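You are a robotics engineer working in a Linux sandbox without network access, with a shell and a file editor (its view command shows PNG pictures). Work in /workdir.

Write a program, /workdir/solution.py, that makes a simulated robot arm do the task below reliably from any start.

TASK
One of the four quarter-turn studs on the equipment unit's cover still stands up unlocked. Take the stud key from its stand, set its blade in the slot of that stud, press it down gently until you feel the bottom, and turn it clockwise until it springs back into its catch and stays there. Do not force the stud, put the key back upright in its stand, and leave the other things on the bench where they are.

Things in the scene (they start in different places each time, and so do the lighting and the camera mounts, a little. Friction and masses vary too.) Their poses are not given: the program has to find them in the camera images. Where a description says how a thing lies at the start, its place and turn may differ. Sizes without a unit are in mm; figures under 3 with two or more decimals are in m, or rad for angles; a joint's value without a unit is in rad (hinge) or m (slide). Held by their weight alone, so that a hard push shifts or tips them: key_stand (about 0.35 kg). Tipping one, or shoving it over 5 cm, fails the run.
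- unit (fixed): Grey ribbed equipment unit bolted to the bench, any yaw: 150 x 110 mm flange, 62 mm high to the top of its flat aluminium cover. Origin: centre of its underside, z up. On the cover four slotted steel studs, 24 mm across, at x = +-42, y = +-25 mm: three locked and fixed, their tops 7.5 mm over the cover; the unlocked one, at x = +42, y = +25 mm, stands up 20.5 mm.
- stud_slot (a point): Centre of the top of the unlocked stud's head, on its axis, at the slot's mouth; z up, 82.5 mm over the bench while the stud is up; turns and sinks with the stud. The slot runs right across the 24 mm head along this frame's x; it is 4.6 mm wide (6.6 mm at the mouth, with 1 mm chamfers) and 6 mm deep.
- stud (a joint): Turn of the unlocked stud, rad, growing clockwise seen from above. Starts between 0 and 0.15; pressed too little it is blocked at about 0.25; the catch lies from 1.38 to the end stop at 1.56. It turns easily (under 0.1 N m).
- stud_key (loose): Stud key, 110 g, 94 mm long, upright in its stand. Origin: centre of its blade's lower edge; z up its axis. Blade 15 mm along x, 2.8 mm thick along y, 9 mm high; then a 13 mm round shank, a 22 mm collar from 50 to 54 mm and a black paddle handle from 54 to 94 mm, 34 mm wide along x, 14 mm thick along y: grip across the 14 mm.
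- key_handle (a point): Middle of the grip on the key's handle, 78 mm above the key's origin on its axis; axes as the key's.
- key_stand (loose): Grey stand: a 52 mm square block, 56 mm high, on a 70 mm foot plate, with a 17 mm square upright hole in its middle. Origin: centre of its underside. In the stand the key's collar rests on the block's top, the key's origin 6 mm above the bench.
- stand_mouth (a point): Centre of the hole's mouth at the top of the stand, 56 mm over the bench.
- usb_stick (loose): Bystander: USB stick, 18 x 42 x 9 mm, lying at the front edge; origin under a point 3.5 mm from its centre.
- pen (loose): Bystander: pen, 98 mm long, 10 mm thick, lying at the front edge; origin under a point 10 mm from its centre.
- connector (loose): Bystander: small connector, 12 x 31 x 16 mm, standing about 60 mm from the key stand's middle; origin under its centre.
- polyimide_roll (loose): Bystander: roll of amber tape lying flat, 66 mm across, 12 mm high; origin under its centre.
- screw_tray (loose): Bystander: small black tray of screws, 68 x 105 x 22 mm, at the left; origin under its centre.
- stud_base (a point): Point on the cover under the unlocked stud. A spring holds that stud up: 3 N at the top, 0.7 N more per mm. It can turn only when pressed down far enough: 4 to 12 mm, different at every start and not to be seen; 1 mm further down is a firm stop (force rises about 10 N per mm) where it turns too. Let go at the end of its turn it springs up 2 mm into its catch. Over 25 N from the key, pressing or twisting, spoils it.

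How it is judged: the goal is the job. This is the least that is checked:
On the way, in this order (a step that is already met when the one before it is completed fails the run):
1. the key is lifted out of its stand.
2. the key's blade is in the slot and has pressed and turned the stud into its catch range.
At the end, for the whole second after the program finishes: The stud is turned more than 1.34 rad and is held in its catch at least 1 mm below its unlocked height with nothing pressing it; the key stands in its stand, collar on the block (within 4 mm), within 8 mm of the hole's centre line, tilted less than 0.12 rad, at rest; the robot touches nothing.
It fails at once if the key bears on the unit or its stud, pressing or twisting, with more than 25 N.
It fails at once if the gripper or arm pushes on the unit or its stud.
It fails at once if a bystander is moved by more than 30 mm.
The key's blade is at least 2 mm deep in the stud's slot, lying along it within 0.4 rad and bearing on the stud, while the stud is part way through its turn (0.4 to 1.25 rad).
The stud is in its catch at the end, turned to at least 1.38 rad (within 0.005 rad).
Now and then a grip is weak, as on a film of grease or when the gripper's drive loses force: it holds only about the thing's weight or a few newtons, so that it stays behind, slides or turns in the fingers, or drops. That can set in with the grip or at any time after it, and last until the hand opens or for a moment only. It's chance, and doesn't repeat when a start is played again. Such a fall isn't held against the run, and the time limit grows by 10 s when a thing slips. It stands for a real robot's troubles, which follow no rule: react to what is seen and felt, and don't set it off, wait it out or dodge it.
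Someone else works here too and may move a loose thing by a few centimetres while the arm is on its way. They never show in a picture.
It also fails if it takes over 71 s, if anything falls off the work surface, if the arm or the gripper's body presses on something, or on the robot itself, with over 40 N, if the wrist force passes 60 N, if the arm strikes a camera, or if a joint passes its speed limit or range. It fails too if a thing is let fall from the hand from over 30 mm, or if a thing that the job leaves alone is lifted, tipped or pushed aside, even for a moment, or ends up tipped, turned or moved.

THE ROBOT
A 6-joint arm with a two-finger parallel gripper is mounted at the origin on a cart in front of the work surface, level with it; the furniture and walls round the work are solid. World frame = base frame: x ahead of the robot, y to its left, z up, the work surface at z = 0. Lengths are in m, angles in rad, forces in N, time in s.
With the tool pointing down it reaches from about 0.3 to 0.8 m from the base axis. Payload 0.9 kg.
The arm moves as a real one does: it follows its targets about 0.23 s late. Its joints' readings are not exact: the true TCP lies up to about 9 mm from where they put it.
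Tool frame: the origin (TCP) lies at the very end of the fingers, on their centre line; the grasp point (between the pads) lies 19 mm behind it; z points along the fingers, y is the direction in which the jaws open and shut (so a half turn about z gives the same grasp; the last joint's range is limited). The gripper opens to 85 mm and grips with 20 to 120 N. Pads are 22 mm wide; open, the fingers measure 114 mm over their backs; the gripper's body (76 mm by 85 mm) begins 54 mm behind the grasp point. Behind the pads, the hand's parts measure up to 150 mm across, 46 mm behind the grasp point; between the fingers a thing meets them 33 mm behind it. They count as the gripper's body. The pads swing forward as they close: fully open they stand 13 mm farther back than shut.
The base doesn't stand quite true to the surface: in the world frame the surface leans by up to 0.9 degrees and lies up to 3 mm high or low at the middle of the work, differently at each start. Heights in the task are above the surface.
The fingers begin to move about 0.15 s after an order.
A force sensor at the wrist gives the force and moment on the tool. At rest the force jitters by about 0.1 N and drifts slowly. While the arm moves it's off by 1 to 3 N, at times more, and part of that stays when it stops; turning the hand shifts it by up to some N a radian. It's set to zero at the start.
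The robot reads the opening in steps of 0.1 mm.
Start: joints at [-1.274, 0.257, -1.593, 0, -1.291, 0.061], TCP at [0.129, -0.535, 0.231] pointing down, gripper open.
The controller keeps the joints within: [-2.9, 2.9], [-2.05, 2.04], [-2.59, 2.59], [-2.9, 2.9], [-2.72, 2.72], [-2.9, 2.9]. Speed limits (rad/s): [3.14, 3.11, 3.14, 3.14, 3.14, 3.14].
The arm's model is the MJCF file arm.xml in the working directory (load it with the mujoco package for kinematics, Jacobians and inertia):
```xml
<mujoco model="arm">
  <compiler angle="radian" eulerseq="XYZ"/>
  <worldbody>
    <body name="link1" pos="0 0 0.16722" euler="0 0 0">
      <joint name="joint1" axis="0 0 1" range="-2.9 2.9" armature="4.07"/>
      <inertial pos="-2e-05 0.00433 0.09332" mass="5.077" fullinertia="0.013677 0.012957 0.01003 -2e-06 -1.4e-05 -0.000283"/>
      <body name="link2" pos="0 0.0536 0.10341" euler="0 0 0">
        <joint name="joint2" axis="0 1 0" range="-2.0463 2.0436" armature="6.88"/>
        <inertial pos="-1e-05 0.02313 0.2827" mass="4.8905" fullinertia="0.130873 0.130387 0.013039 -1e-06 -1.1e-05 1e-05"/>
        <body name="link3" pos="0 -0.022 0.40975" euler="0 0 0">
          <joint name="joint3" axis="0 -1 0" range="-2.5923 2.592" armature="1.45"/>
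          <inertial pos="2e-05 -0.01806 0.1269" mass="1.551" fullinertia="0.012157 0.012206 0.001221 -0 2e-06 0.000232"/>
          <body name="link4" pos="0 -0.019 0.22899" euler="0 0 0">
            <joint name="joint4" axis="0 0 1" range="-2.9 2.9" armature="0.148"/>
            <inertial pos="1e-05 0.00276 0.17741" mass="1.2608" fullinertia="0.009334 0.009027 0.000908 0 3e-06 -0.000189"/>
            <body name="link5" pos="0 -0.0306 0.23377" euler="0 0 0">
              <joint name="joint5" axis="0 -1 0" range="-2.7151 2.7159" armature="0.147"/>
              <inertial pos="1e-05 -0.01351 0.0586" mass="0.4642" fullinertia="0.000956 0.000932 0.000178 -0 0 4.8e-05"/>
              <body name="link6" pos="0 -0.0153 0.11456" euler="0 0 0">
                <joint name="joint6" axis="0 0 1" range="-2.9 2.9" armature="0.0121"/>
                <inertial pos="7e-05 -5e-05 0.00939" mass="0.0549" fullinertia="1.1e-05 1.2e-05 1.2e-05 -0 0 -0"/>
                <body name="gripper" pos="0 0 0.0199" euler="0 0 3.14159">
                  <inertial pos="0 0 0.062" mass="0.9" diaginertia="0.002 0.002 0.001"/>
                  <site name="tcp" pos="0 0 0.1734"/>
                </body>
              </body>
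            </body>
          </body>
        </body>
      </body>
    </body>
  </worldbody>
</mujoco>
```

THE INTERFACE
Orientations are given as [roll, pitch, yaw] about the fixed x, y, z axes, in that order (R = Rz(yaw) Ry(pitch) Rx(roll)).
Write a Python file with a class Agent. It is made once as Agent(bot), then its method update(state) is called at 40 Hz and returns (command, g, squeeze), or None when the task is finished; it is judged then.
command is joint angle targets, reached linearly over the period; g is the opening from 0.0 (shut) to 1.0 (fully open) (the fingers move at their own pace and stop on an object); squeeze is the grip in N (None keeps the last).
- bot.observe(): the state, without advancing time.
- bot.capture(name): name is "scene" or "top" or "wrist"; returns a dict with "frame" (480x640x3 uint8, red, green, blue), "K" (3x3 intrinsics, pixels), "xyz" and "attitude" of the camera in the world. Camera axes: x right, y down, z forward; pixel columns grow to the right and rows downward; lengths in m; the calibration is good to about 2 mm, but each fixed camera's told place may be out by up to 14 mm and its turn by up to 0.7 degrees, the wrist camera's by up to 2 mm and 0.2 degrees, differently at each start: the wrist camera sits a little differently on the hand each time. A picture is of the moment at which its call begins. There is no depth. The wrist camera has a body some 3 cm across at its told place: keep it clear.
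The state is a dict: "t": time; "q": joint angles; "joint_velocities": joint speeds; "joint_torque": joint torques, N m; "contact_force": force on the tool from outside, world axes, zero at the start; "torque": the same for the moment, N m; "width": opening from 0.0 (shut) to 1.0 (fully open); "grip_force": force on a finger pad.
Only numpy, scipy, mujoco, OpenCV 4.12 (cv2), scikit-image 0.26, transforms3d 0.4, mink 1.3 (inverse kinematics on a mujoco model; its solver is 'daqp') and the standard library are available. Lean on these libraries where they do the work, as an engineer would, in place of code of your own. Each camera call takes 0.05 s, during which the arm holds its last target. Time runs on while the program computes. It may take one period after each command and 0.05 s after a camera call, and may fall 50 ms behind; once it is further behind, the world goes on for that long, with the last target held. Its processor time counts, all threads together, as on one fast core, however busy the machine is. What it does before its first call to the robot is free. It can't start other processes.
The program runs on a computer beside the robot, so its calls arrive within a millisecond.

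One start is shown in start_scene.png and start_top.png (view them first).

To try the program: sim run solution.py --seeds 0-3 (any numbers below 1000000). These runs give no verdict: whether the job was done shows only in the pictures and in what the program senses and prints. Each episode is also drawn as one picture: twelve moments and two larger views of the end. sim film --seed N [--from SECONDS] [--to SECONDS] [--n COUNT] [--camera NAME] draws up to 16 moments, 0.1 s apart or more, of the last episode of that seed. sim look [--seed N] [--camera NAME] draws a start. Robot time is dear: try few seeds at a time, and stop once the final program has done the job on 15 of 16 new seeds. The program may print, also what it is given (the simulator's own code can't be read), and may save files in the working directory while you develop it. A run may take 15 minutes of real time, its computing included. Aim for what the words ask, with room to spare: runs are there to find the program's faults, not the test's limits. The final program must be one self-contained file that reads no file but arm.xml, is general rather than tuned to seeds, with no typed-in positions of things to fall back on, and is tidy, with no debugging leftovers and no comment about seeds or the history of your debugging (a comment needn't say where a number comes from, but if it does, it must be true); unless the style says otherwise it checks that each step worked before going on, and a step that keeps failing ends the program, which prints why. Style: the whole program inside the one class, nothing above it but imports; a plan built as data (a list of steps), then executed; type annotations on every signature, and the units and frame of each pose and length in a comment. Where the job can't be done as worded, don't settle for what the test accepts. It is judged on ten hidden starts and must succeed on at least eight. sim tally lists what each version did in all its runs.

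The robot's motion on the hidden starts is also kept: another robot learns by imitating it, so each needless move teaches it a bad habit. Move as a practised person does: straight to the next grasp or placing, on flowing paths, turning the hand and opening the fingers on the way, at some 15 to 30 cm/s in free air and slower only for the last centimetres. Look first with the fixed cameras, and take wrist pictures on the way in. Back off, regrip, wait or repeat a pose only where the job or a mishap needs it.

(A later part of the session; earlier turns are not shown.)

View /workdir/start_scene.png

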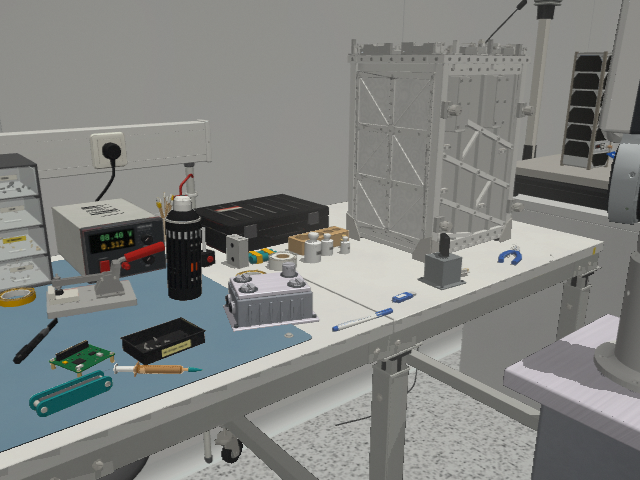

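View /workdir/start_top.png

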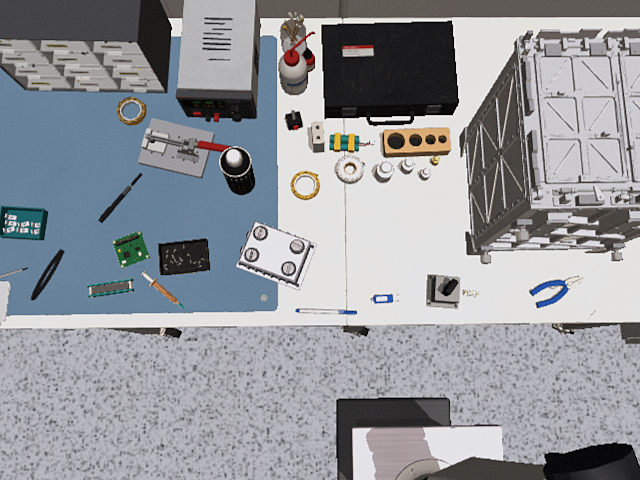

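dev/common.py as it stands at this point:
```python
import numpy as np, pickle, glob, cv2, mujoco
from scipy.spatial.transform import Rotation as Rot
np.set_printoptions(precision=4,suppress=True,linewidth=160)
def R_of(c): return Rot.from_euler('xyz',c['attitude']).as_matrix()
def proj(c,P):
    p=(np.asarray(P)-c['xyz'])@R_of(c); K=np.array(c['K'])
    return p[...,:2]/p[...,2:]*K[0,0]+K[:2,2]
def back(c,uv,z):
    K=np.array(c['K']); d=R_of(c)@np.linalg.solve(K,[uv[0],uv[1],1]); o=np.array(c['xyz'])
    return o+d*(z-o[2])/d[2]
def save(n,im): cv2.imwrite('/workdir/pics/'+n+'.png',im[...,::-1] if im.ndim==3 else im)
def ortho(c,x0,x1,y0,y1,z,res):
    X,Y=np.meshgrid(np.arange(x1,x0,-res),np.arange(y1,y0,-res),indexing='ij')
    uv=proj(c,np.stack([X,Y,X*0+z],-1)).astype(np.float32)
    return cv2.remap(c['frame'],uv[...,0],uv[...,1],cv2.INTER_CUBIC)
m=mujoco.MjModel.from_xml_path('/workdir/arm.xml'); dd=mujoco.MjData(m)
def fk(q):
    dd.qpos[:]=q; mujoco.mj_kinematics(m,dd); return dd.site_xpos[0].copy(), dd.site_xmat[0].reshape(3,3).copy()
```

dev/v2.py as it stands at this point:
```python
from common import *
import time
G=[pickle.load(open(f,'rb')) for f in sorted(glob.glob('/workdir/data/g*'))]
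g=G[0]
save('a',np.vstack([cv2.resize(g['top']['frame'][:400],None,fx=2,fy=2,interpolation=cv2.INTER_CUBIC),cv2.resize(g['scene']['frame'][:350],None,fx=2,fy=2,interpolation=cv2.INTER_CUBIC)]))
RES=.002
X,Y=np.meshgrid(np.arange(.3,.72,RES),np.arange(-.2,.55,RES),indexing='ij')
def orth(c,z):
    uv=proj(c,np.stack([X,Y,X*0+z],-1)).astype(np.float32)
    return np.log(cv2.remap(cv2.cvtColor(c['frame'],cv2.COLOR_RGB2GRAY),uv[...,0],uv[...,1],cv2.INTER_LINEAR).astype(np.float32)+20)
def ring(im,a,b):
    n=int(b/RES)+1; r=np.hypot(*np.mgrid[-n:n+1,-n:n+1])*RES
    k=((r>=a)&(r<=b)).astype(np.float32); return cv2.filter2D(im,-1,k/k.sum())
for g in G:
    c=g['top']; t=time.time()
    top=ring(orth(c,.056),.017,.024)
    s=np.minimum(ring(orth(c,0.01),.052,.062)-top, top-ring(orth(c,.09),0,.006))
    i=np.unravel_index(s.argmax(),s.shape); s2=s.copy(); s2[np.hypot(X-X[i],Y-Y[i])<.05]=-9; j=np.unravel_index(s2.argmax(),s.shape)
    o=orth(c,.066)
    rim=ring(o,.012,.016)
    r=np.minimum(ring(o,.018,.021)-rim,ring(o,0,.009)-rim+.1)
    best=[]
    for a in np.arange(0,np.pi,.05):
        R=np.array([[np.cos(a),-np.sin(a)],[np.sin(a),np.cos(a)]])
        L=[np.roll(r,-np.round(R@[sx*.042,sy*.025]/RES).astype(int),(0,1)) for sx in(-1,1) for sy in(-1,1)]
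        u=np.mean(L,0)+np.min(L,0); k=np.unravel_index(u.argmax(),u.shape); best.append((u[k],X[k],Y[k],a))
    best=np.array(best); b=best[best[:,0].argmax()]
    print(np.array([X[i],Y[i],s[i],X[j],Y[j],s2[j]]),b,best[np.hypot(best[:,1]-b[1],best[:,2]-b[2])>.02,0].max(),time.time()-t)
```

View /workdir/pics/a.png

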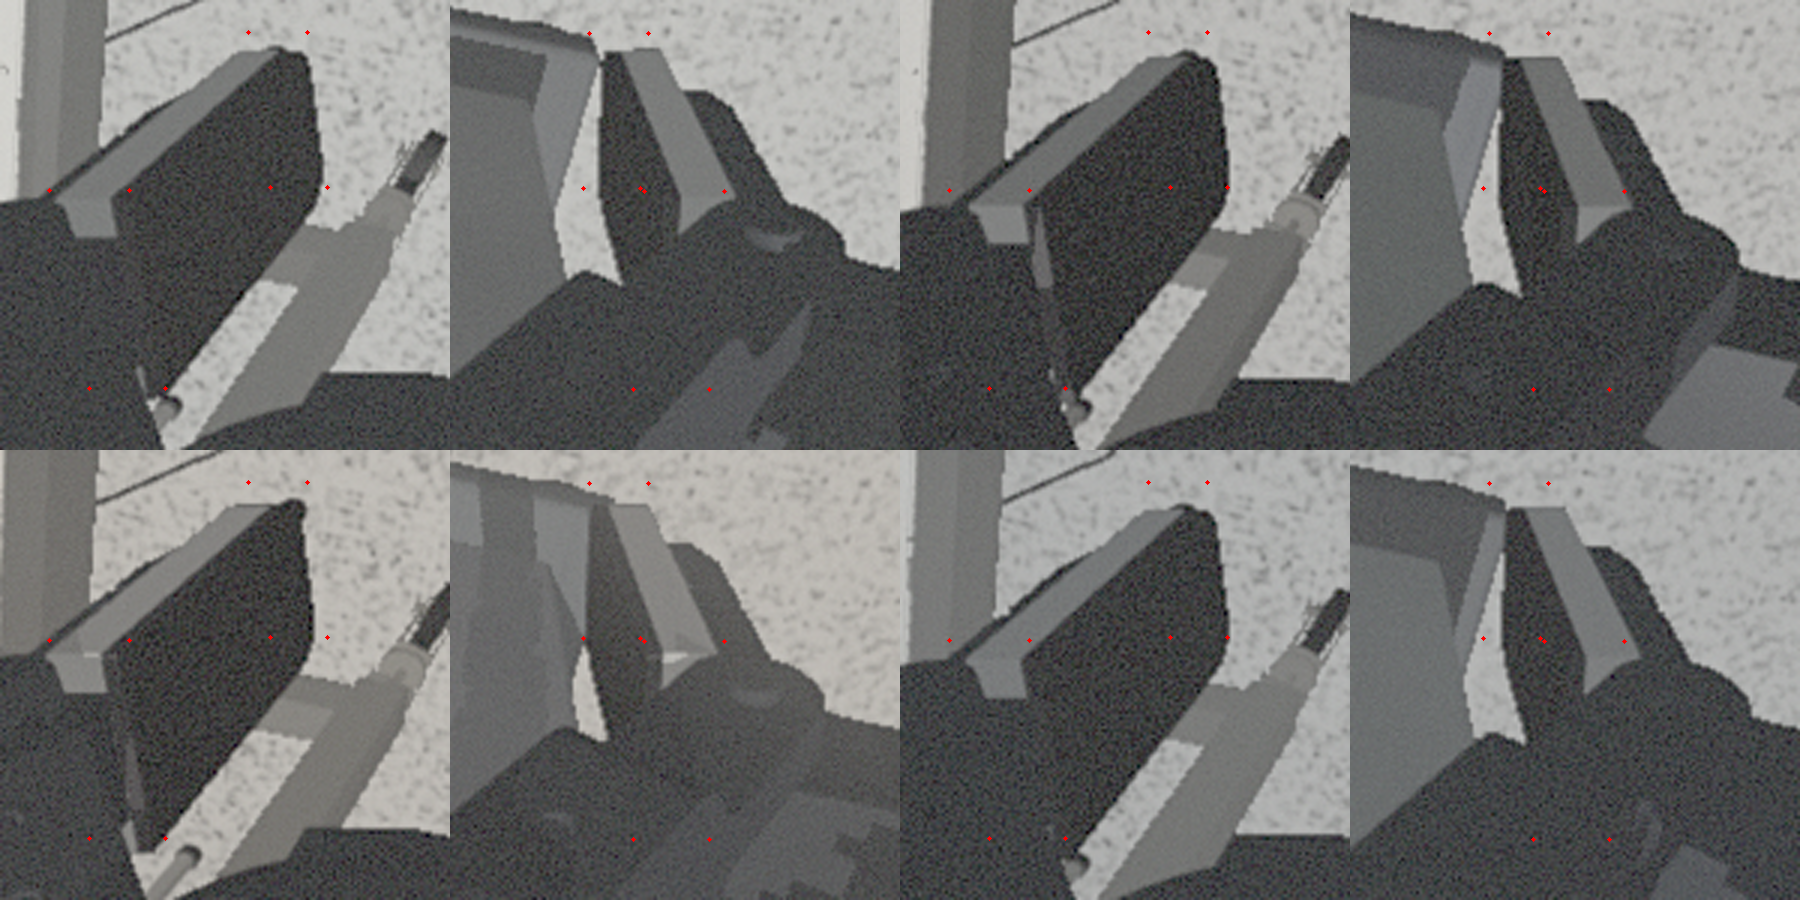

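```bash
cd /workdir/dev; cat > vis.py <<'E'
from dataclasses import dataclass
from itertools import product
import cv2, numpy as np
from scipy.spatial.transform import Rotation

class V:
    @dataclass
    class View:
        grey: np.ndarray
        K: np.ndarray
        pos: np.ndarray
        rot: np.ndarray
        hidden: np.ndarray
        def project(self, points):
            local = (points - self.pos) @ self.rot
            return local[:, :2] / local[:, 2:] * self.K[0, 0] + self.K[:2, 2]

    @staticmethod
    def _box(x,y,heights,r=0.0):
        a=np.arange(12)*np.pi/6+np.pi/12
        c=np.array([(sx*(x/2-r),sy*(y/2-r)) for sx,sy in zip(np.sign(np.cos(a)),np.sign(np.sin(a)))])+r*np.c_[np.cos(a),np.sin(a)]/np.cos(np.pi/12)
        c=np.unique(c.round(6),axis=0)
        return np.array([(*p,z) for p in c for z in heights])
    @staticmethod
    def _disc(d,heights,at=(0,0)):
        a=np.arange(24)*np.pi/12
        return np.array([(at[0]+d/2*np.cos(t),at[1]+d/2*np.sin(t),z) for t in a for z in heights])
    @staticmethod
    def _place(pose,pts):
        return pts@Rotation.from_euler('xyz',pose[3:]).as_matrix().T+pose[:3]
    @staticmethod
    def _border(flat, solid, step):
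        hull=cv2.convexHull(flat.astype(np.float32),returnPoints=False)[:,0]
        nxt=np.roll(hull,-1)
        side=flat[nxt]-flat[hull]; length=np.linalg.norm(side,axis=1)+1e-12
        ends=np.cumsum(length); s=np.arange(step/2,ends[-1],step); i=np.searchsorted(ends,s)
        share=((ends[i]-s)/length[i])[:,None]
        return solid[hull[i]]*share+solid[nxt[i]]*(1-share), side[i][:,::-1]*[1,-1]/length[i,None], flat[hull]
    def _outline(self,view,parts,pose):
        hidden=view.hidden.copy(); found=[]
        R=Rotation.from_euler('xyz',pose[3:]).as_matrix()
        for verts,sign in parts:
            solid=verts@R.T+pose[:3]
            pts,nrm,poly=self._border(view.project(solid),solid,2.5)
            if sign is not None:
                u,v=np.clip(view.project(pts).round(),0,[639,479]).astype(int).T
                seen=hidden[v,u]==0
                found.append(np.c_[pts,nrm,np.full(len(pts),sign)][seen])
            poly=poly.round().astype(np.int32)
            cv2.fillConvexPoly(hidden,poly,1); cv2.polylines(hidden,[poly],True,1,3)
        return np.vstack(found)
    def _edges(self,view,o,reach):
        steps=np.arange(-reach-1,reach+1.1,0.5)
        grid=(view.project(o[:,:3])[:,None]+steps[:,None]*o[:,None,3:5]).astype(np.float32)
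        prof=cv2.remap(view.grey,grid[...,0],grid[...,1],cv2.INTER_LINEAR,borderMode=cv2.BORDER_REPLICATE)
        slope=(prof[:,2:]-prof[:,:-2])/(prof.mean(1,keepdims=True)+20)
        slope=np.where(o[:,5:]==0,np.abs(slope),slope*o[:,5:])
        a,b,c=slope[:,:-2],slope[:,1:-1],slope[:,2:]
        shift=steps[2:-2]+0.25*(c-a)/np.maximum(2*b-a-c,1e-6)
        strength=np.where((b>=a)&(b>c)&(b>0.02),b/(b+0.05),0)
        best=(strength*np.exp(-(steps[2:-2]/reach)**2)).argmax(1); r=np.arange(len(o))
        strength=strength[r,best]
        return np.where(strength>0,shift[r,best],0),strength
    def _fit(self,view,parts,pose,spread,reaches=(6,4,3,2)):
        start=pose; pose=pose.copy(); spread=np.asarray(spread,float)
        for reach in reaches:
            o=self._outline(view,parts,pose)
            if len(o)<12: return pose,0.0
            shift,strength=self._edges(view,o,reach)
            local=(o[:,:3]-view.pos)@view.rot
            pull=np.c_[o[:,3:5],-(o[:,3:5]*local[:,:2]).sum(1)/local[:,2]]*view.K[0,0]/local[:,2:]@view.rot.T
            cy,sy=np.cos(pose[5]),np.sin(pose[5])
            J=np.c_[pull,np.cross(o[:,:3]-pose[:3],pull)@[[cy,-sy,0],[sy,cy,0],[0,0,1]]]*spread
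            step=np.zeros(6)
            for scale in np.array([1,.5,.25,.25])*reach:
                w=strength/(1+((shift-J@step)/scale)**2)**2
                step=np.linalg.solve(J.T*w@J+np.eye(6),J.T*w@shift+(start-pose)/spread)
            pose+=step*spread
        return pose,float(np.mean(strength*np.exp(-(shift-J@step)**2)))
    def _search(self,view,plates,centre,reach,yaws,count):
        cell=0.002
        half=int(max(np.linalg.norm(v[:,:2],axis=1).max() for v,_ in plates)/cell)+2
        n=(np.asarray(reach)/cell).astype(int)+half; corner=centre[:2]-n*cell; size=tuple(2*n+1)
        score=0
        for z in {v[0,2] for v,_ in plates}:
            H=view.K@view.rot.T@np.c_[[cell/2,0,0],[0,cell/2,0],np.r_[corner,centre[2]+z]-view.pos]
            flags=cv2.INTER_LINEAR|cv2.WARP_INVERSE_MAP
            flat=np.log(cv2.pyrDown(cv2.warpPerspective(view.grey,H,(2*size[0],2*size[1]),flags=flags,borderMode=cv2.BORDER_REPLICATE))+20)
            seen=cv2.warpPerspective(1-view.hidden,H,(2*size[0],2*size[1]),flags=flags)[::2,::2]
            g=cv2.Sobel(flat,-1,1,0)+1j*cv2.Sobel(flat,-1,0,1); g*=seen/(np.abs(g)+0.3)
            g2=g*g/(np.abs(g)+1e-6)
            field=np.dstack([g.real,g.imag,g2.real,g2.imag]).astype(np.float32)
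            marks=np.vstack([np.c_[p[:,:2],nr,np.full(len(p),s)] for v,s in plates if v[0,2]==z for p,nr,_ in [self._border(v[:,:2],v,cell)]])
            maps=[]
            for yaw in yaws:
                at=(marks[:,0]+1j*marks[:,1])*np.exp(1j*yaw)/cell; nr=(marks[:,2]+1j*marks[:,3])*np.exp(1j*yaw)
                k=np.zeros((2*half+1,2*half+1,4),np.float32)
                np.add.at(k,(at.imag.round().astype(int)+half,at.real.round().astype(int)+half),np.c_[nr.real*marks[:,4],nr.imag*marks[:,4],(nr*nr).real,(nr*nr).imag])
                maps.append(cv2.matchTemplate(field,k,cv2.TM_CCORR))
            score=score+np.array(maps)
        best=score.max(0); out=[]
        for _ in range(count):
            _,top,_,(i,j)=cv2.minMaxLoc(best)
            out.append(np.r_[corner+(np.array([i,j])+half)*cell,centre[2],0,0,yaws[score[:,j,i].argmax()]]); self.tops.append(round(top))
            cv2.circle(best,(i,j),4,-1e9,-1)
        return out
    tops=[]
    def view(self,c,wrist=False):
        grey=cv2.GaussianBlur(cv2.cvtColor(c['frame'],cv2.COLOR_RGB2GRAY).astype(np.float32),(0,0),0.7)
        h=np.ones((480,640),np.uint8); h[3:(282 if wrist else -3),3:-3]=0
        return self.View(grey,np.array(c['K']),np.array(c['xyz']),Rotation.from_euler('xyz',c['attitude']).as_matrix(),h)
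    def draw(self,view,parts,pose,f=3,n=110):
        o=self._outline(view,parts,pose); uv=view.project(o[:,:3]); c=uv.mean(0).round() if len(uv) else np.array([320,240.])
        im=cv2.getRectSubPix(view.grey,(2*n+1,2*n+1),tuple(c)); im=(255*(im/im.max())**.7).astype(np.uint8)
        im=cv2.cvtColor(cv2.resize(im,None,fx=f,fy=f,interpolation=cv2.INTER_CUBIC),cv2.COLOR_GRAY2RGB)
        for p in ((uv-c+n+.5)*f).astype(int):
            if (p>=0).all() and (p<im.shape[0]-1).all(): im[p[1]:p[1]+2,p[0]:p[0]+2]=(255,0,0)
        return im
v=V()
# stand: origin at mouth ; unit: origin at raised stud's top
STAND=[(v._box(.052,.052,[0]),0),(v._box(.052,.052,[0,-.052]),0),(v._box(.07,.07,[-.052]),1)]
KEYBLOCK=[(v._disc(.036,[0,.046]),None)]
HANDLE=[(v._box(.034,.014,[.004,.044],.003),1)]
S=[(0,0),(0,-.05),(-.084,0),(-.084,-.05)]
def unit(cx=.130,cy=.090,ring=.032):
    return [(v._disc(.024,[0]),0),(v._disc(.024,[0,-.019]),None)]+[(v._disc(.024,[-.013],s),-1) for s in S[1:]]+[(v._disc(ring,[-.0195],s),1) for s in S]+[(v._box(cx,cy,[-.0205])-[.042,.025,0],0)]
E
cat > t1.py <<'E'
from common import *
from vis import *
import time
E=[pickle.load(open(f,'rb'))[1] for f in sorted(glob.glob('/workdir/data/e*'))]
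rings=[(v._disc(.032,[-.0195],s),1) for s in S]
ims=[]
for sh in E:
    tv=v.view(sh[1]); t=time.time()
    u=v._search(tv,rings,np.array([.52,.15,.0825]),(.18,.35),np.arange(0,np.pi,.08),3); print(u[0],v.tops[-3:],time.time()-t)
    u=u[0]
    W=[c for c in sh if c['name']=='wrist']
    c=W[11]; w=v.view(c,True)
    for flip in (0,1):
        p=u.copy()
        if flip: p[:3]=v._place(u,np.array([-.084,-.05,0])); p[5]+=np.pi
        p=v._search(w,rings,p,(.03,.03),p[5]+np.array([-.05,0,.05]),1)[0]
        p,q=v._fit(w,unit()[:-1],p,[.01,.01,.005,.015,.015,.05]); print(p,q)
        if flip==0 or q>qb: qb,pb=q,p
    ims.append(v.draw(w,unit(),pb,n=140))
    X,Y=np.meshgrid(np.arange(-.075,.075,.00025),np.arange(-.06,.06,.00025))
    uv=w.project(v._place(pb,np.c_[X.ravel()-.042,Y.ravel()-.025,X.ravel()*0-.0205])).astype(np.float32).reshape(*X.shape,2)
    o=cv2.remap(w.grey,uv[...,0],uv[...,1],1)
    px=o[np.abs(Y[:,0])<.004].mean(0); py=o[:,np.abs(X[0])<.015].mean(1)
    print([(round(x*1e3),round(a)) for x,a in zip(X[0,::4],px[::4]) if abs(x)>.057]);print([(round(x*1e3),round(a)) for x,a in zip(Y[::4,0],py[::4]) if abs(x)>.038])
    for s in S:
        r=np.hypot(X-s[0]-.042,Y-s[1]-.025); print([round(np.median(o[np.abs(r-k)<.00025])) for k in np.arange(.014,.0185,.0005)])
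save('a',np.hstack(ims))
E
python t1.py
```

View /workdir/pics/a.png

```text
[0.462  0.302  0.0825 0.     0.     2.8   ] [315, 177, 164] 4.160826921463013
[0.4726 0.2908 0.0879 0.0021 0.0199 2.8262] 0.4502349823943886
[ 0.5681  0.3122  0.0887 -0.009  -0.0072  5.9655] 0.37346736197323566
[(-75, 181), (-74, 181), (-73, 181), (-72, 181), (-71, 182), (-70, 182), (-69, 182), (-68, 182), (-67, 182), (-66, 181), (-65, 178), (-64, 174), (-63, 159), (-62, 121), (-61, 143), (-60, 168), (-59, 174), (-58, 174), (57, 170), (58, 170), (59, 170), (60, 169), (61, 148), (62, 119), (63, 120), (64, 122), (65, 122), (66, 122), (67, 122), (68, 122), (69, 122), (70, 122), (71, 122), (72, 122), (73, 122), (74, 122)]
[(-60, 120), (-59, 120), (-58, 120), (-57, 120), (-56, 120), (-55, 120), (-54, 120), (-53, 120), (-52, 120), (-51, 120), (-50, 121), (-49, 121), (-48, 121), (-47, 121), (-46, 121), (-45, 128), (-44, 152), (-43, 165), (-42, 165), (-41, 166), (-40, 166), (-39, 166), (38, 177), (39, 177), (40, 173), (41, 172), (42, 174), (43, 171), (44, 149), (45, 120), (46, 111), (47, 112), (48, 150), (49, 162), (50, 168), (51, 162), (52, 173), (53, 188), (54, 189), (55, 188), (56, 188), (57, 188), (58, 189), (59, 189)]
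[94, 93, 94, 102, 119, 138, 157, 168, 169]
[85, 84, 85, 90, 100, 128, 157, 169, 172]
[98, 97, 96, 100, 118, 150, 171, 176, 176]
[92, 90, 89, 92, 109, 141, 164, 169, 168]
[0.566  0.356  0.0825 0.     0.     0.48  ] [300, 176, 158] 4.163739204406738
[ 0.5581  0.3587  0.0918 -0.0015 -0.0023  0.4633] 0.43188695085442075
[ 0.5049  0.2761  0.0913 -0.0052  0.0199  3.6028] 0.4842185116312973
[(-75, 100), (-74, 101), (-73, 100), (-72, 100), (-71, 101), (-70, 101), (-69, 99), (-68, 89), (-67, 93), (-66, 113), (-65, 123), (-64, 109), (-63, 89), (-62, 103), (-61, 139), (-60, 167), (-59, 176), (-58, 176), (57, 89), (58, 89), (59, 86), (60, 76), (61, 70), (62, 69), (63, 66), (64, 62), (65, 60), (66, 57), (67, 52), (68, 49), (69, 46), (70, 43), (71, 39), (72, 37), (73, 33), (74, 29)]
[(-60, 101), (-59, 101), (-58, 101), (-57, 101), (-56, 101), (-55, 101), (-54, 101), (-53, 101), (-52, 101), (-51, 101), (-50, 101), (-49, 102), (-48, 102), (-47, 101), (-46, 101), (-45, 116), (-44, 159), (-43, 175), (-42, 176), (-41, 171), (-40, 171), (-39, 174), (38, 176), (39, 178), (40, 181), (41, 181), (42, 180), (43, 165), (44, 129), (45, 86), (46, 84), (47, 82), (48, 66), (49, 80), (50, 86), (51, 85), (52, 90), (53, 90), (54, 86), (55, 90), (56, 116), (57, 145), (58, 154), (59, 155)]
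[68, 68, 69, 71, 72, 76, 88, 91, 91]
[67, 68, 72, 81, 96, 102, 133, 156, 164]
[74, 74, 74, 77, 94, 134, 168, 180, 180]
[72, 71, 71, 74, 95, 136, 164, 172, 172]
```

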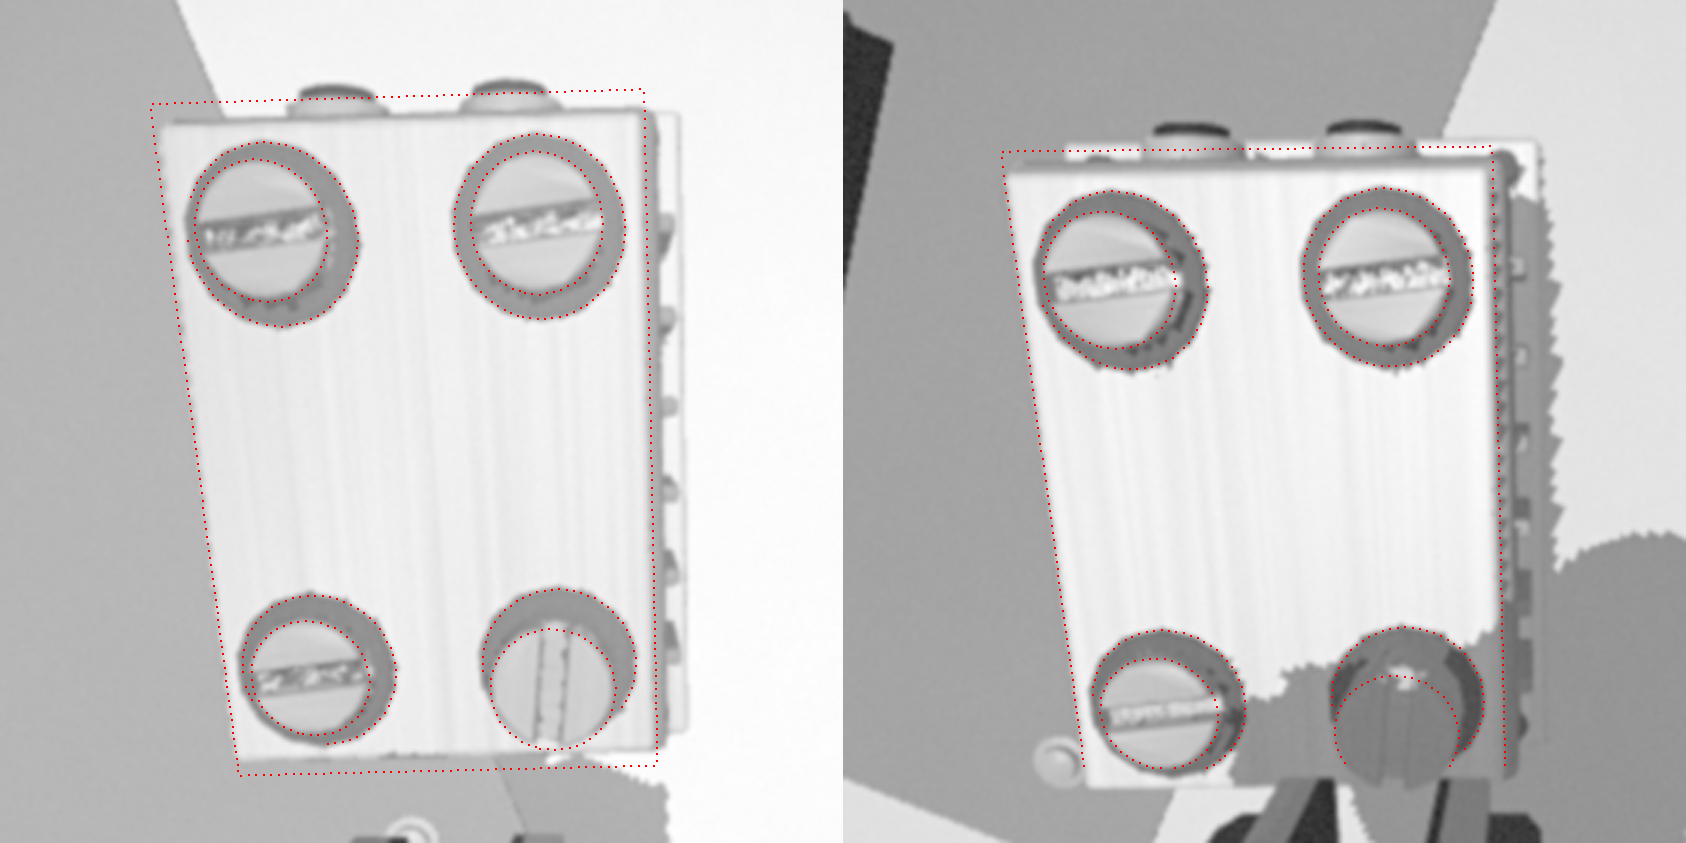

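```bash
cd /workdir/dev; python - <<'E'
s=open('vis.py').read()
a=s.index('    def _search'); b=s.index('    tops=[]')
s=s[:a]+'''    def _search(self,view,plates,centre,reach,yaws,count,cell=0.0025):
        half=int(max(np.linalg.norm(v[:,:2],axis=1).max() for v,_ in plates)/cell)+2
        w,h=(fft.next_fast_len(2*int(r/cell+half),True) for r in reach)
        corner=centre[:2]-np.array([w,h])/2*cell
        turn=np.exp(1j*yaws)[:,None]; spectrum=0
        for z in {v[0,2] for v,_ in plates}:
            H=view.K@view.rot.T@np.c_[[cell/2,0,0],[0,cell/2,0],np.r_[corner,centre[2]+z]-view.pos]
            flags=cv2.INTER_LINEAR|cv2.WARP_INVERSE_MAP
            flat=np.log(cv2.pyrDown(cv2.warpPerspective(view.grey,H,(2*w,2*h),flags=flags,borderMode=cv2.BORDER_REPLICATE))+20)
            seen=cv2.warpPerspective(1-view.hidden,H,(2*w,2*h),flags=flags)[::2,::2]
            g=cv2.Sobel(flat,-1,1,0)+1j*cv2.Sobel(flat,-1,0,1); g*=seen/(np.abs(g)+0.3)
            for power,field in ((1,g),(2,g*g/(np.abs(g)+1e-6))):
                marks=[self._border(v[:,:2],v,cell) for v,s in plates if v[0,2]==z and (s==0)==(power==2)]
                if not marks: continue
                at=np.vstack([m[0][:,:2] for m in marks])@[1,1j]*turn/cell
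                nr=np.vstack([m[1] for m in marks])@[1,1j]*turn
                k=np.zeros((len(yaws),h,w),np.complex64)
                k[np.arange(len(yaws))[:,None],-at.imag.round().astype(int),-at.real.round().astype(int)]=nr.conj()**power
                spectrum=spectrum+fft.fft2(k)*fft.fft2(field.astype(np.complex64))
        score=fft.ifft2(spectrum).real[:,half:-half,half:-half]
        best=score.max(0); out=[]
        for _ in range(count):
            _,top,_,(i,j)=cv2.minMaxLoc(best)
            out.append(np.r_[corner+(np.array([i,j])+half)*cell,centre[2],0,0,yaws[score[:,j,i].argmax()]]); self.tops.append(round(top))
            cv2.circle(best,(i,j),4,-1e9,-1)
        return out
'''+s[b:]
s=s.replace('import cv2, numpy as np','import cv2, numpy as np\nfrom scipy import fft\ncv2.setNumThreads(1)')
s=s[:s.index('S=[(0,0)')]+'''S=[(.042,.025),(.042,-.025),(-.042,.025),(-.042,-.025)]
UNIT=[(v._disc(.024,[.0205],S[0]),0),(v._disc(.024,[.0205,.0015],S[0]),0)]+[(v._disc(.024,[.0075],s),-1) for s in S[1:]]+[(v._disc(.0325,[.001],s),1) for s in S]+[(v._box(.122,.088,[0]),0)]
RINGS=UNIT[5:9]
PL=[STAND[0],STAND[2]]
'''
open('vis.py','w').write(s)
E
cat > t2.py <<'E'
from common import *
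from vis import *
import time
G=[pickle.load(open(f,'rb')) for f in sorted(glob.glob('/workdir/data/g*'))]
ims=[]
for g in G:
    tv=v.view(g['top']); sv=v.view(g['scene']); t=time.process_time()
    u=v._search(tv,RINGS,np.array([.52,.15,.062]),(.18,.35),np.arange(0,np.pi,.1),2)[0]; print('unit',u,v.tops[-2:],time.process_time()-t);t=time.process_time()
    ks=v._search(tv,PL,np.array([.52,.15,.056]),(.18,.35),np.arange(0,np.pi/2,.16),4); print(v.tops[-4:],time.process_time()-t);t=time.process_time()
    res=[]
    for k in ks:
        p,q=v._fit(tv,KEYBLOCK+STAND,k,[.003,.003,1e-4,1e-4,1e-4,.1],(2,2))
        hs=[]
        for yaw in np.arange(-np.pi/2,np.pi/2,.26):
            h=np.r_[p[:5],yaw]; o=v._outline(tv,HANDLE,h); sh,st=v._edges(tv,o,2); hs.append((np.mean(st*np.exp(-sh**2)),yaw))
        h,qh=v._fit(tv,HANDLE,np.r_[p[:5],max(hs)[1]],[.002,.002,1e-4,1e-4,1e-4,.2],(2,2))
        print('  ',p[[0,1,5]],round(q,2),round(h[5],2),round(qh,2)); res.append((q+qh,tuple(p),tuple(h)))
    print(time.process_time()-t)
    _,p,h=max(res)
    u,q=v._fit(tv,UNIT[5:],u,[.003,.003,1e-4,1e-4,1e-4,.1],(2,2))
    qs=[];ps=[]
    for f in (0,np.pi):
        uu=u+[0,0,0,0,0,f]
        o=v._outline(sv,UNIT,uu); uv=sv.project(o[:,:3])
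        gx,gy=[cv2.Sobel(np.log(sv.grey+20),-1,*d) for d in((1,0),(0,1))]
        du=np.mgrid[-22:23,-22:23].reshape(2,-1).T
        at=(uv.round().astype(int)[None]+du[:,None]); s=gx[at[...,1],at[...,0]]*o[:,3]+gy[at[...,1],at[...,0]]*o[:,4]
        s=np.where(o[:,5]==0,abs(s),s*o[:,5])/(np.hypot(gx,gy)[at[...,1],at[...,0]]+.4); s=s.mean(1); d=du[s.argmax()]
        uu[:3]+=sv.rot[:,:2]@d*((uu[:3]-sv.pos)@sv.rot[:,2])/sv.K[0,0]
        pp,q=v._fit(sv,UNIT,uu,[.003,.003,.003,.01,.01,.03],(2,2)); 
        o=v._outline(sv,UNIT[:5],pp); sh,st=v._edges(sv,o,2)
        qs.append((round(q,2),round(float(s.max()),2),round(np.mean(st*np.exp(-sh**2)),2),d)); ps.append(pp)
    print(np.array([x[:3] for x in qs]).T.ravel(),qs[0][3],qs[1][3])
    ims.append(np.hstack([v.draw(tv,HANDLE+STAND,np.array(p),5,30),v.draw(tv,HANDLE,np.array(h),5,30),v.draw(sv,UNIT,ps[0],3,51)[:305,:305],v.draw(sv,UNIT,ps[1],3,51)[:305,:305]]))
save('a',np.vstack(ims))
E
OMP_NUM_THREADS=1 python t2.py
```

View /workdir/pics/a.png

```text
unit [0.505 0.285 0.062 0.    0.    0.5  ] [127, 65] 0.6971986390000001
[120, 102, 99, 80] 0.05187658900000014
   [0.4339 0.1111 1.4189] 0.56 -0.25 0.75
   [0.549  0.4848 0.0109] 0.37 0.75 0.24
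   [0.5503 0.4491 0.0517] 0.5 0.24 0.22
   [0.4366 0.1275 1.4122] 0.34 -1.31 0.14
0.05209096199999985
[0.5  0.42 0.47 0.4  0.33 0.16] [-9  3] [-9  3]
unit [0.5475 0.31   0.062  0.     0.     1.6   ] [119, 66] 0.11243695900000006
[118, 91, 86, 78] 0.049784936
   [0.5362 0.103  1.0537] 0.66 0.49 0.82
   [0.5313 0.0951 1.0385] 0.46 -0.75 0.38
   [0.5363 0.4937 0.2085] 0.52 0.49 0.24
   [0.54   0.4774 0.2115] 0.36 0.23 0.26
0.056774861999999926
[0.46 0.42 0.48 0.45 0.33 0.28] [ 4 11] [ 3 11]
unit [0.51   0.3125 0.062  0.     0.     2.8   ] [126, 74] 0.08322051400000019
[136, 97, 89, 88] 0.05102601600000023
   [0.4087 0.1372 0.2594] 0.55 0.05 0.82
   [0.5364 0.4868 0.2064] 0.52 0.46 0.28
   [0.4058 0.1511 0.1957] 0.4 -0.79 0.27
   [0.399  0.1357 0.204 ] 0.33 -1.05 0.37
0.06490929600000017
[0.55 0.46 0.52 0.44 0.38 0.23] [2 0] [2 0]
unit [0.54  0.315 0.062 0.    0.    0.4  ] [110, 68] 0.12395428200000014
[147, 95, 89, 79] 0.048732017000000294
   [0.5335 0.1401 0.0499] 0.76 0.53 0.82
   [0.5527 0.4721 0.072 ] 0.53 -0.27 0.25
   [0.5327 0.1516 0.0644] 0.52 1.32 0.28
   [0.534  0.1325 0.0506] 0.54 -0.02 0.36
0.05232688699999999
[0.51 0.55 0.48 0.53 0.29 0.39] [11  1] [10  1]
unit [0.5375 0.31   0.062  0.     0.     0.5   ] [125, 63] 0.0827168020000002
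[132, 108, 95, 77] 0.0468652340000002
   [0.6016 0.0126 1.2672] 0.71 -0.81 0.69
   [ 0.4963  0.4814 -0.0414] 0.48 0.76 0.23
   [0.6047 0.0235 1.3163] 0.42 0.48 0.27
   [0.6136 0.009  1.2591] 0.41 -0.02 0.27
0.05041738699999998
[0.48 0.56 0.47 0.55 0.26 0.41] [-4 -3] [-3 -4]
unit [0.515  0.2825 0.062  0.     0.     0.4   ] [112, 72] 0.08137932700000006
[132, 88, 85, 76] 0.04889261600000028
   [0.4883 0.0378 1.2563] 0.7 -0.78 0.68
   [0.4919 0.0485 1.2513] 0.47 -0.27 0.31
   [0.5192 0.4799 0.2358] 0.5 -1.31 0.22
   [0.497  0.0339 1.2309] 0.48 1.23 0.31
0.04898805099999981
[0.51 0.59 0.48 0.58 0.3  0.43] [-6 -1] [-6 -1]
unit [0.535  0.2825 0.062  0.     0.     2.1   ] [115, 60] 0.08311615799999972
[110, 99, 98, 75] 0.05342835200000007
   [0.4543 0.0169 0.8712] 0.7 1.23 0.74
   [ 0.5044  0.4594 -0.0315] 0.48 1.03 0.18
   [0.5067 0.4971 1.4628] 0.32 0.98 0.21
   [ 0.5065  0.4851 -0.0191] 0.32 -0.04 0.25
0.05381741100000026
[0.47 0.56 0.44 0.47 0.2  0.39] [-9 -5] [-9 -5]
unit [0.52   0.3225 0.062  0.     0.     1.4   ] [123, 66] 0.1247048529999999
[111, 99, 89, 81] 0.052861258999999716
   [0.4565 0.028  0.6593] 0.74 0.35 0.81
   [0.5298 0.4959 1.2571] 0.42 -1.07 0.27
   [0.5185 0.4611 1.2606] 0.49 0.76 0.24
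   [0.451  0.0353 0.6088] 0.46 0.73 0.24
0.05328840800000023
[0.48 0.55 0.46 0.51 0.24 0.37] [4 6] [4 5]
```

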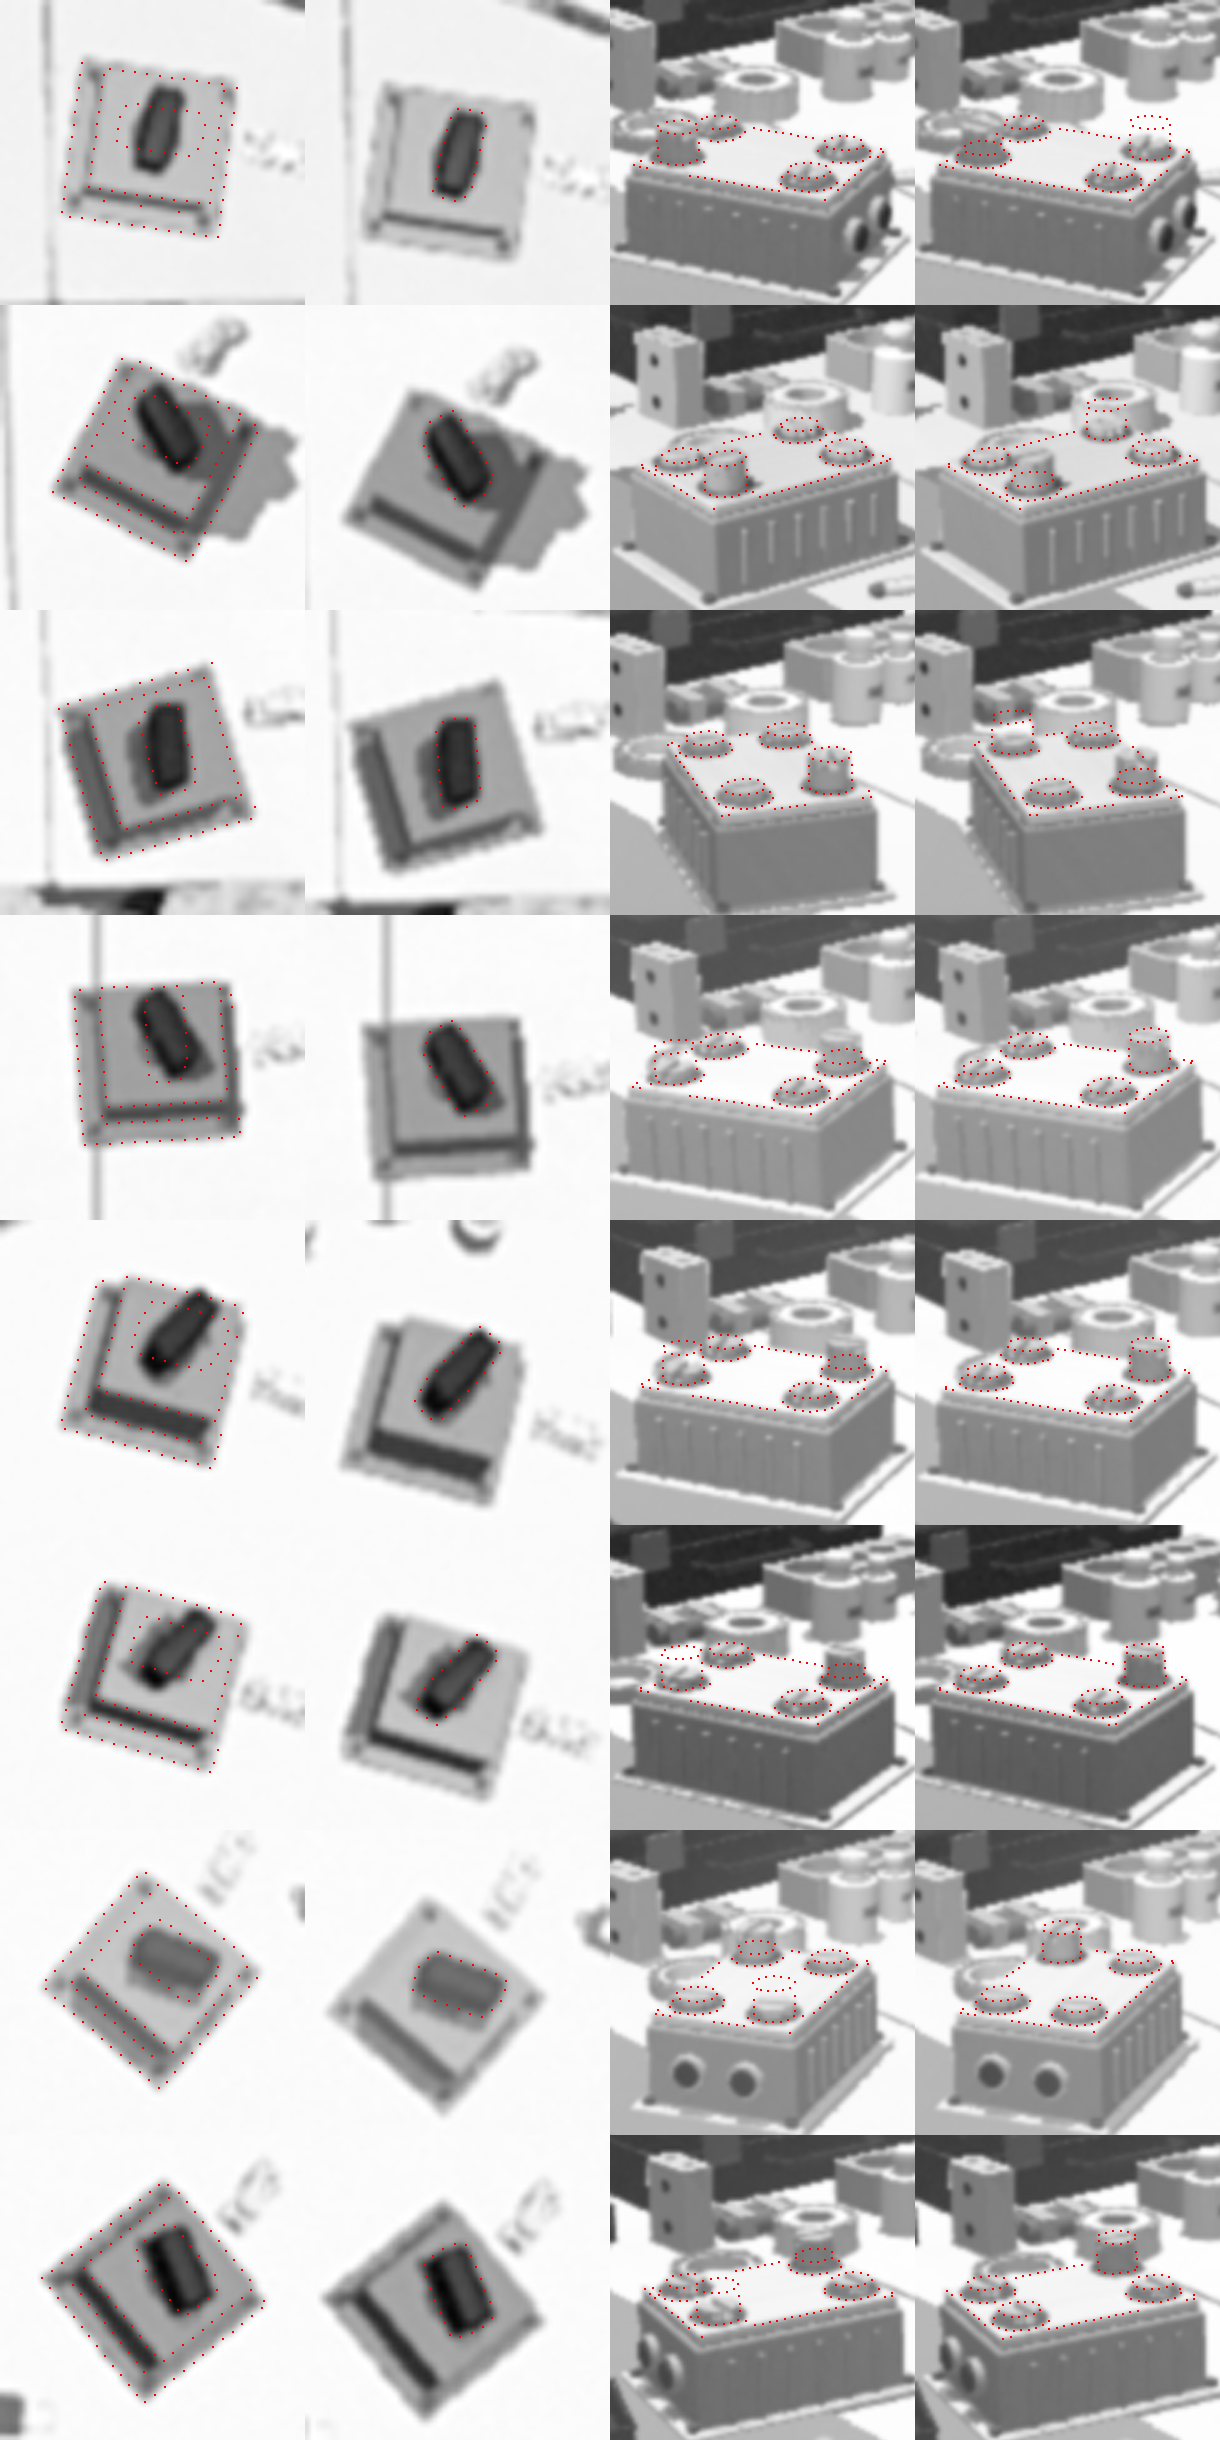

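```bash
cd /workdir/dev; cat > t3.py <<'E'
from common import *
from vis import *
G=[pickle.load(open(f,'rb')) for f in sorted(glob.glob('/workdir/data/g*'))]
def tv(g):
    w=v.view(g['wrist']); p,R=fk(g['st']['q']); w.pos=R.T@(w.pos-p); w.rot=R.T@w.rot; return w
def pads(w,tip,y,r,th=0.0):
    b=v._box(w,.037,[0],r)
    return [(np.array([(px,s*(y+t),tip-.0185+pz) for px,pz,_ in b for t in (0,th)]),1) for s in(-1,1)]
VS=[tv(g) for g in G]
for w in VS: w.hidden[:]=1; w.hidden[270:400,20:440]=0; w.hidden[340:,:110]=1;w.hidden[340:,390:]=1; w.hidden[368:,300:]=1
from scipy.optimize import minimize
def run(x): return [v._fit(w,pads(*(x*1e-3)),np.zeros(6),[.0015,.0015,.0015,1e-4,1e-4,1e-4],(8,5,3,2)) for w in VS]
def cost(x): return -np.mean([q for p,q in run(x)])
r=minimize(cost,[21,-13.5,42.7,3,.8],method='Nelder-Mead',options=dict(maxfev=150,initial_simplex=np.array([21,-13.5,42.7,3,.8])+np.vstack([np.zeros(5),np.eye(5)*.7])))
print(r.x,r.fun); res=run(r.x)
for p,q in res: print(p[:3]*1e3,q)
print(np.mean([p[:3] for p,q in res],0)*1e3)
save('a',np.vstack([np.hstack([v.draw(w,pads(*(r.x*1e-3)),p,3,200)[400:850] for w,(p,q) in list(zip(VS,res))[i:i+1]]) for i in range(3)]))
E
OMP_NUM_THREADS=1 python t3.py
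```

View /workdir/pics/a.png

```text
[ 21.5613 -15.0423  42.2949   4.8791   1.596 ] -0.8210416494979222
[ 0.9936  1.3833 -1.3946] 0.847956232191899
[-0.5037  1.5265 -0.0932] 0.8298531474474246
[ 0.0832 -0.0186 -0.7607] 0.8103058251981912
[-0.2157  1.9606 -1.1951] 0.8250606771811541
[1.2191 1.3603 0.911 ] 0.7883744590644174
[2.3534 1.7454 0.3947] 0.7939037956763938
[ 0.7971  1.9282 -1.8734] 0.8435081757507711
[ 0.746   0.7389 -0.868 ] 0.8293708834731275
[ 0.6841  1.3281 -0.6099]
```

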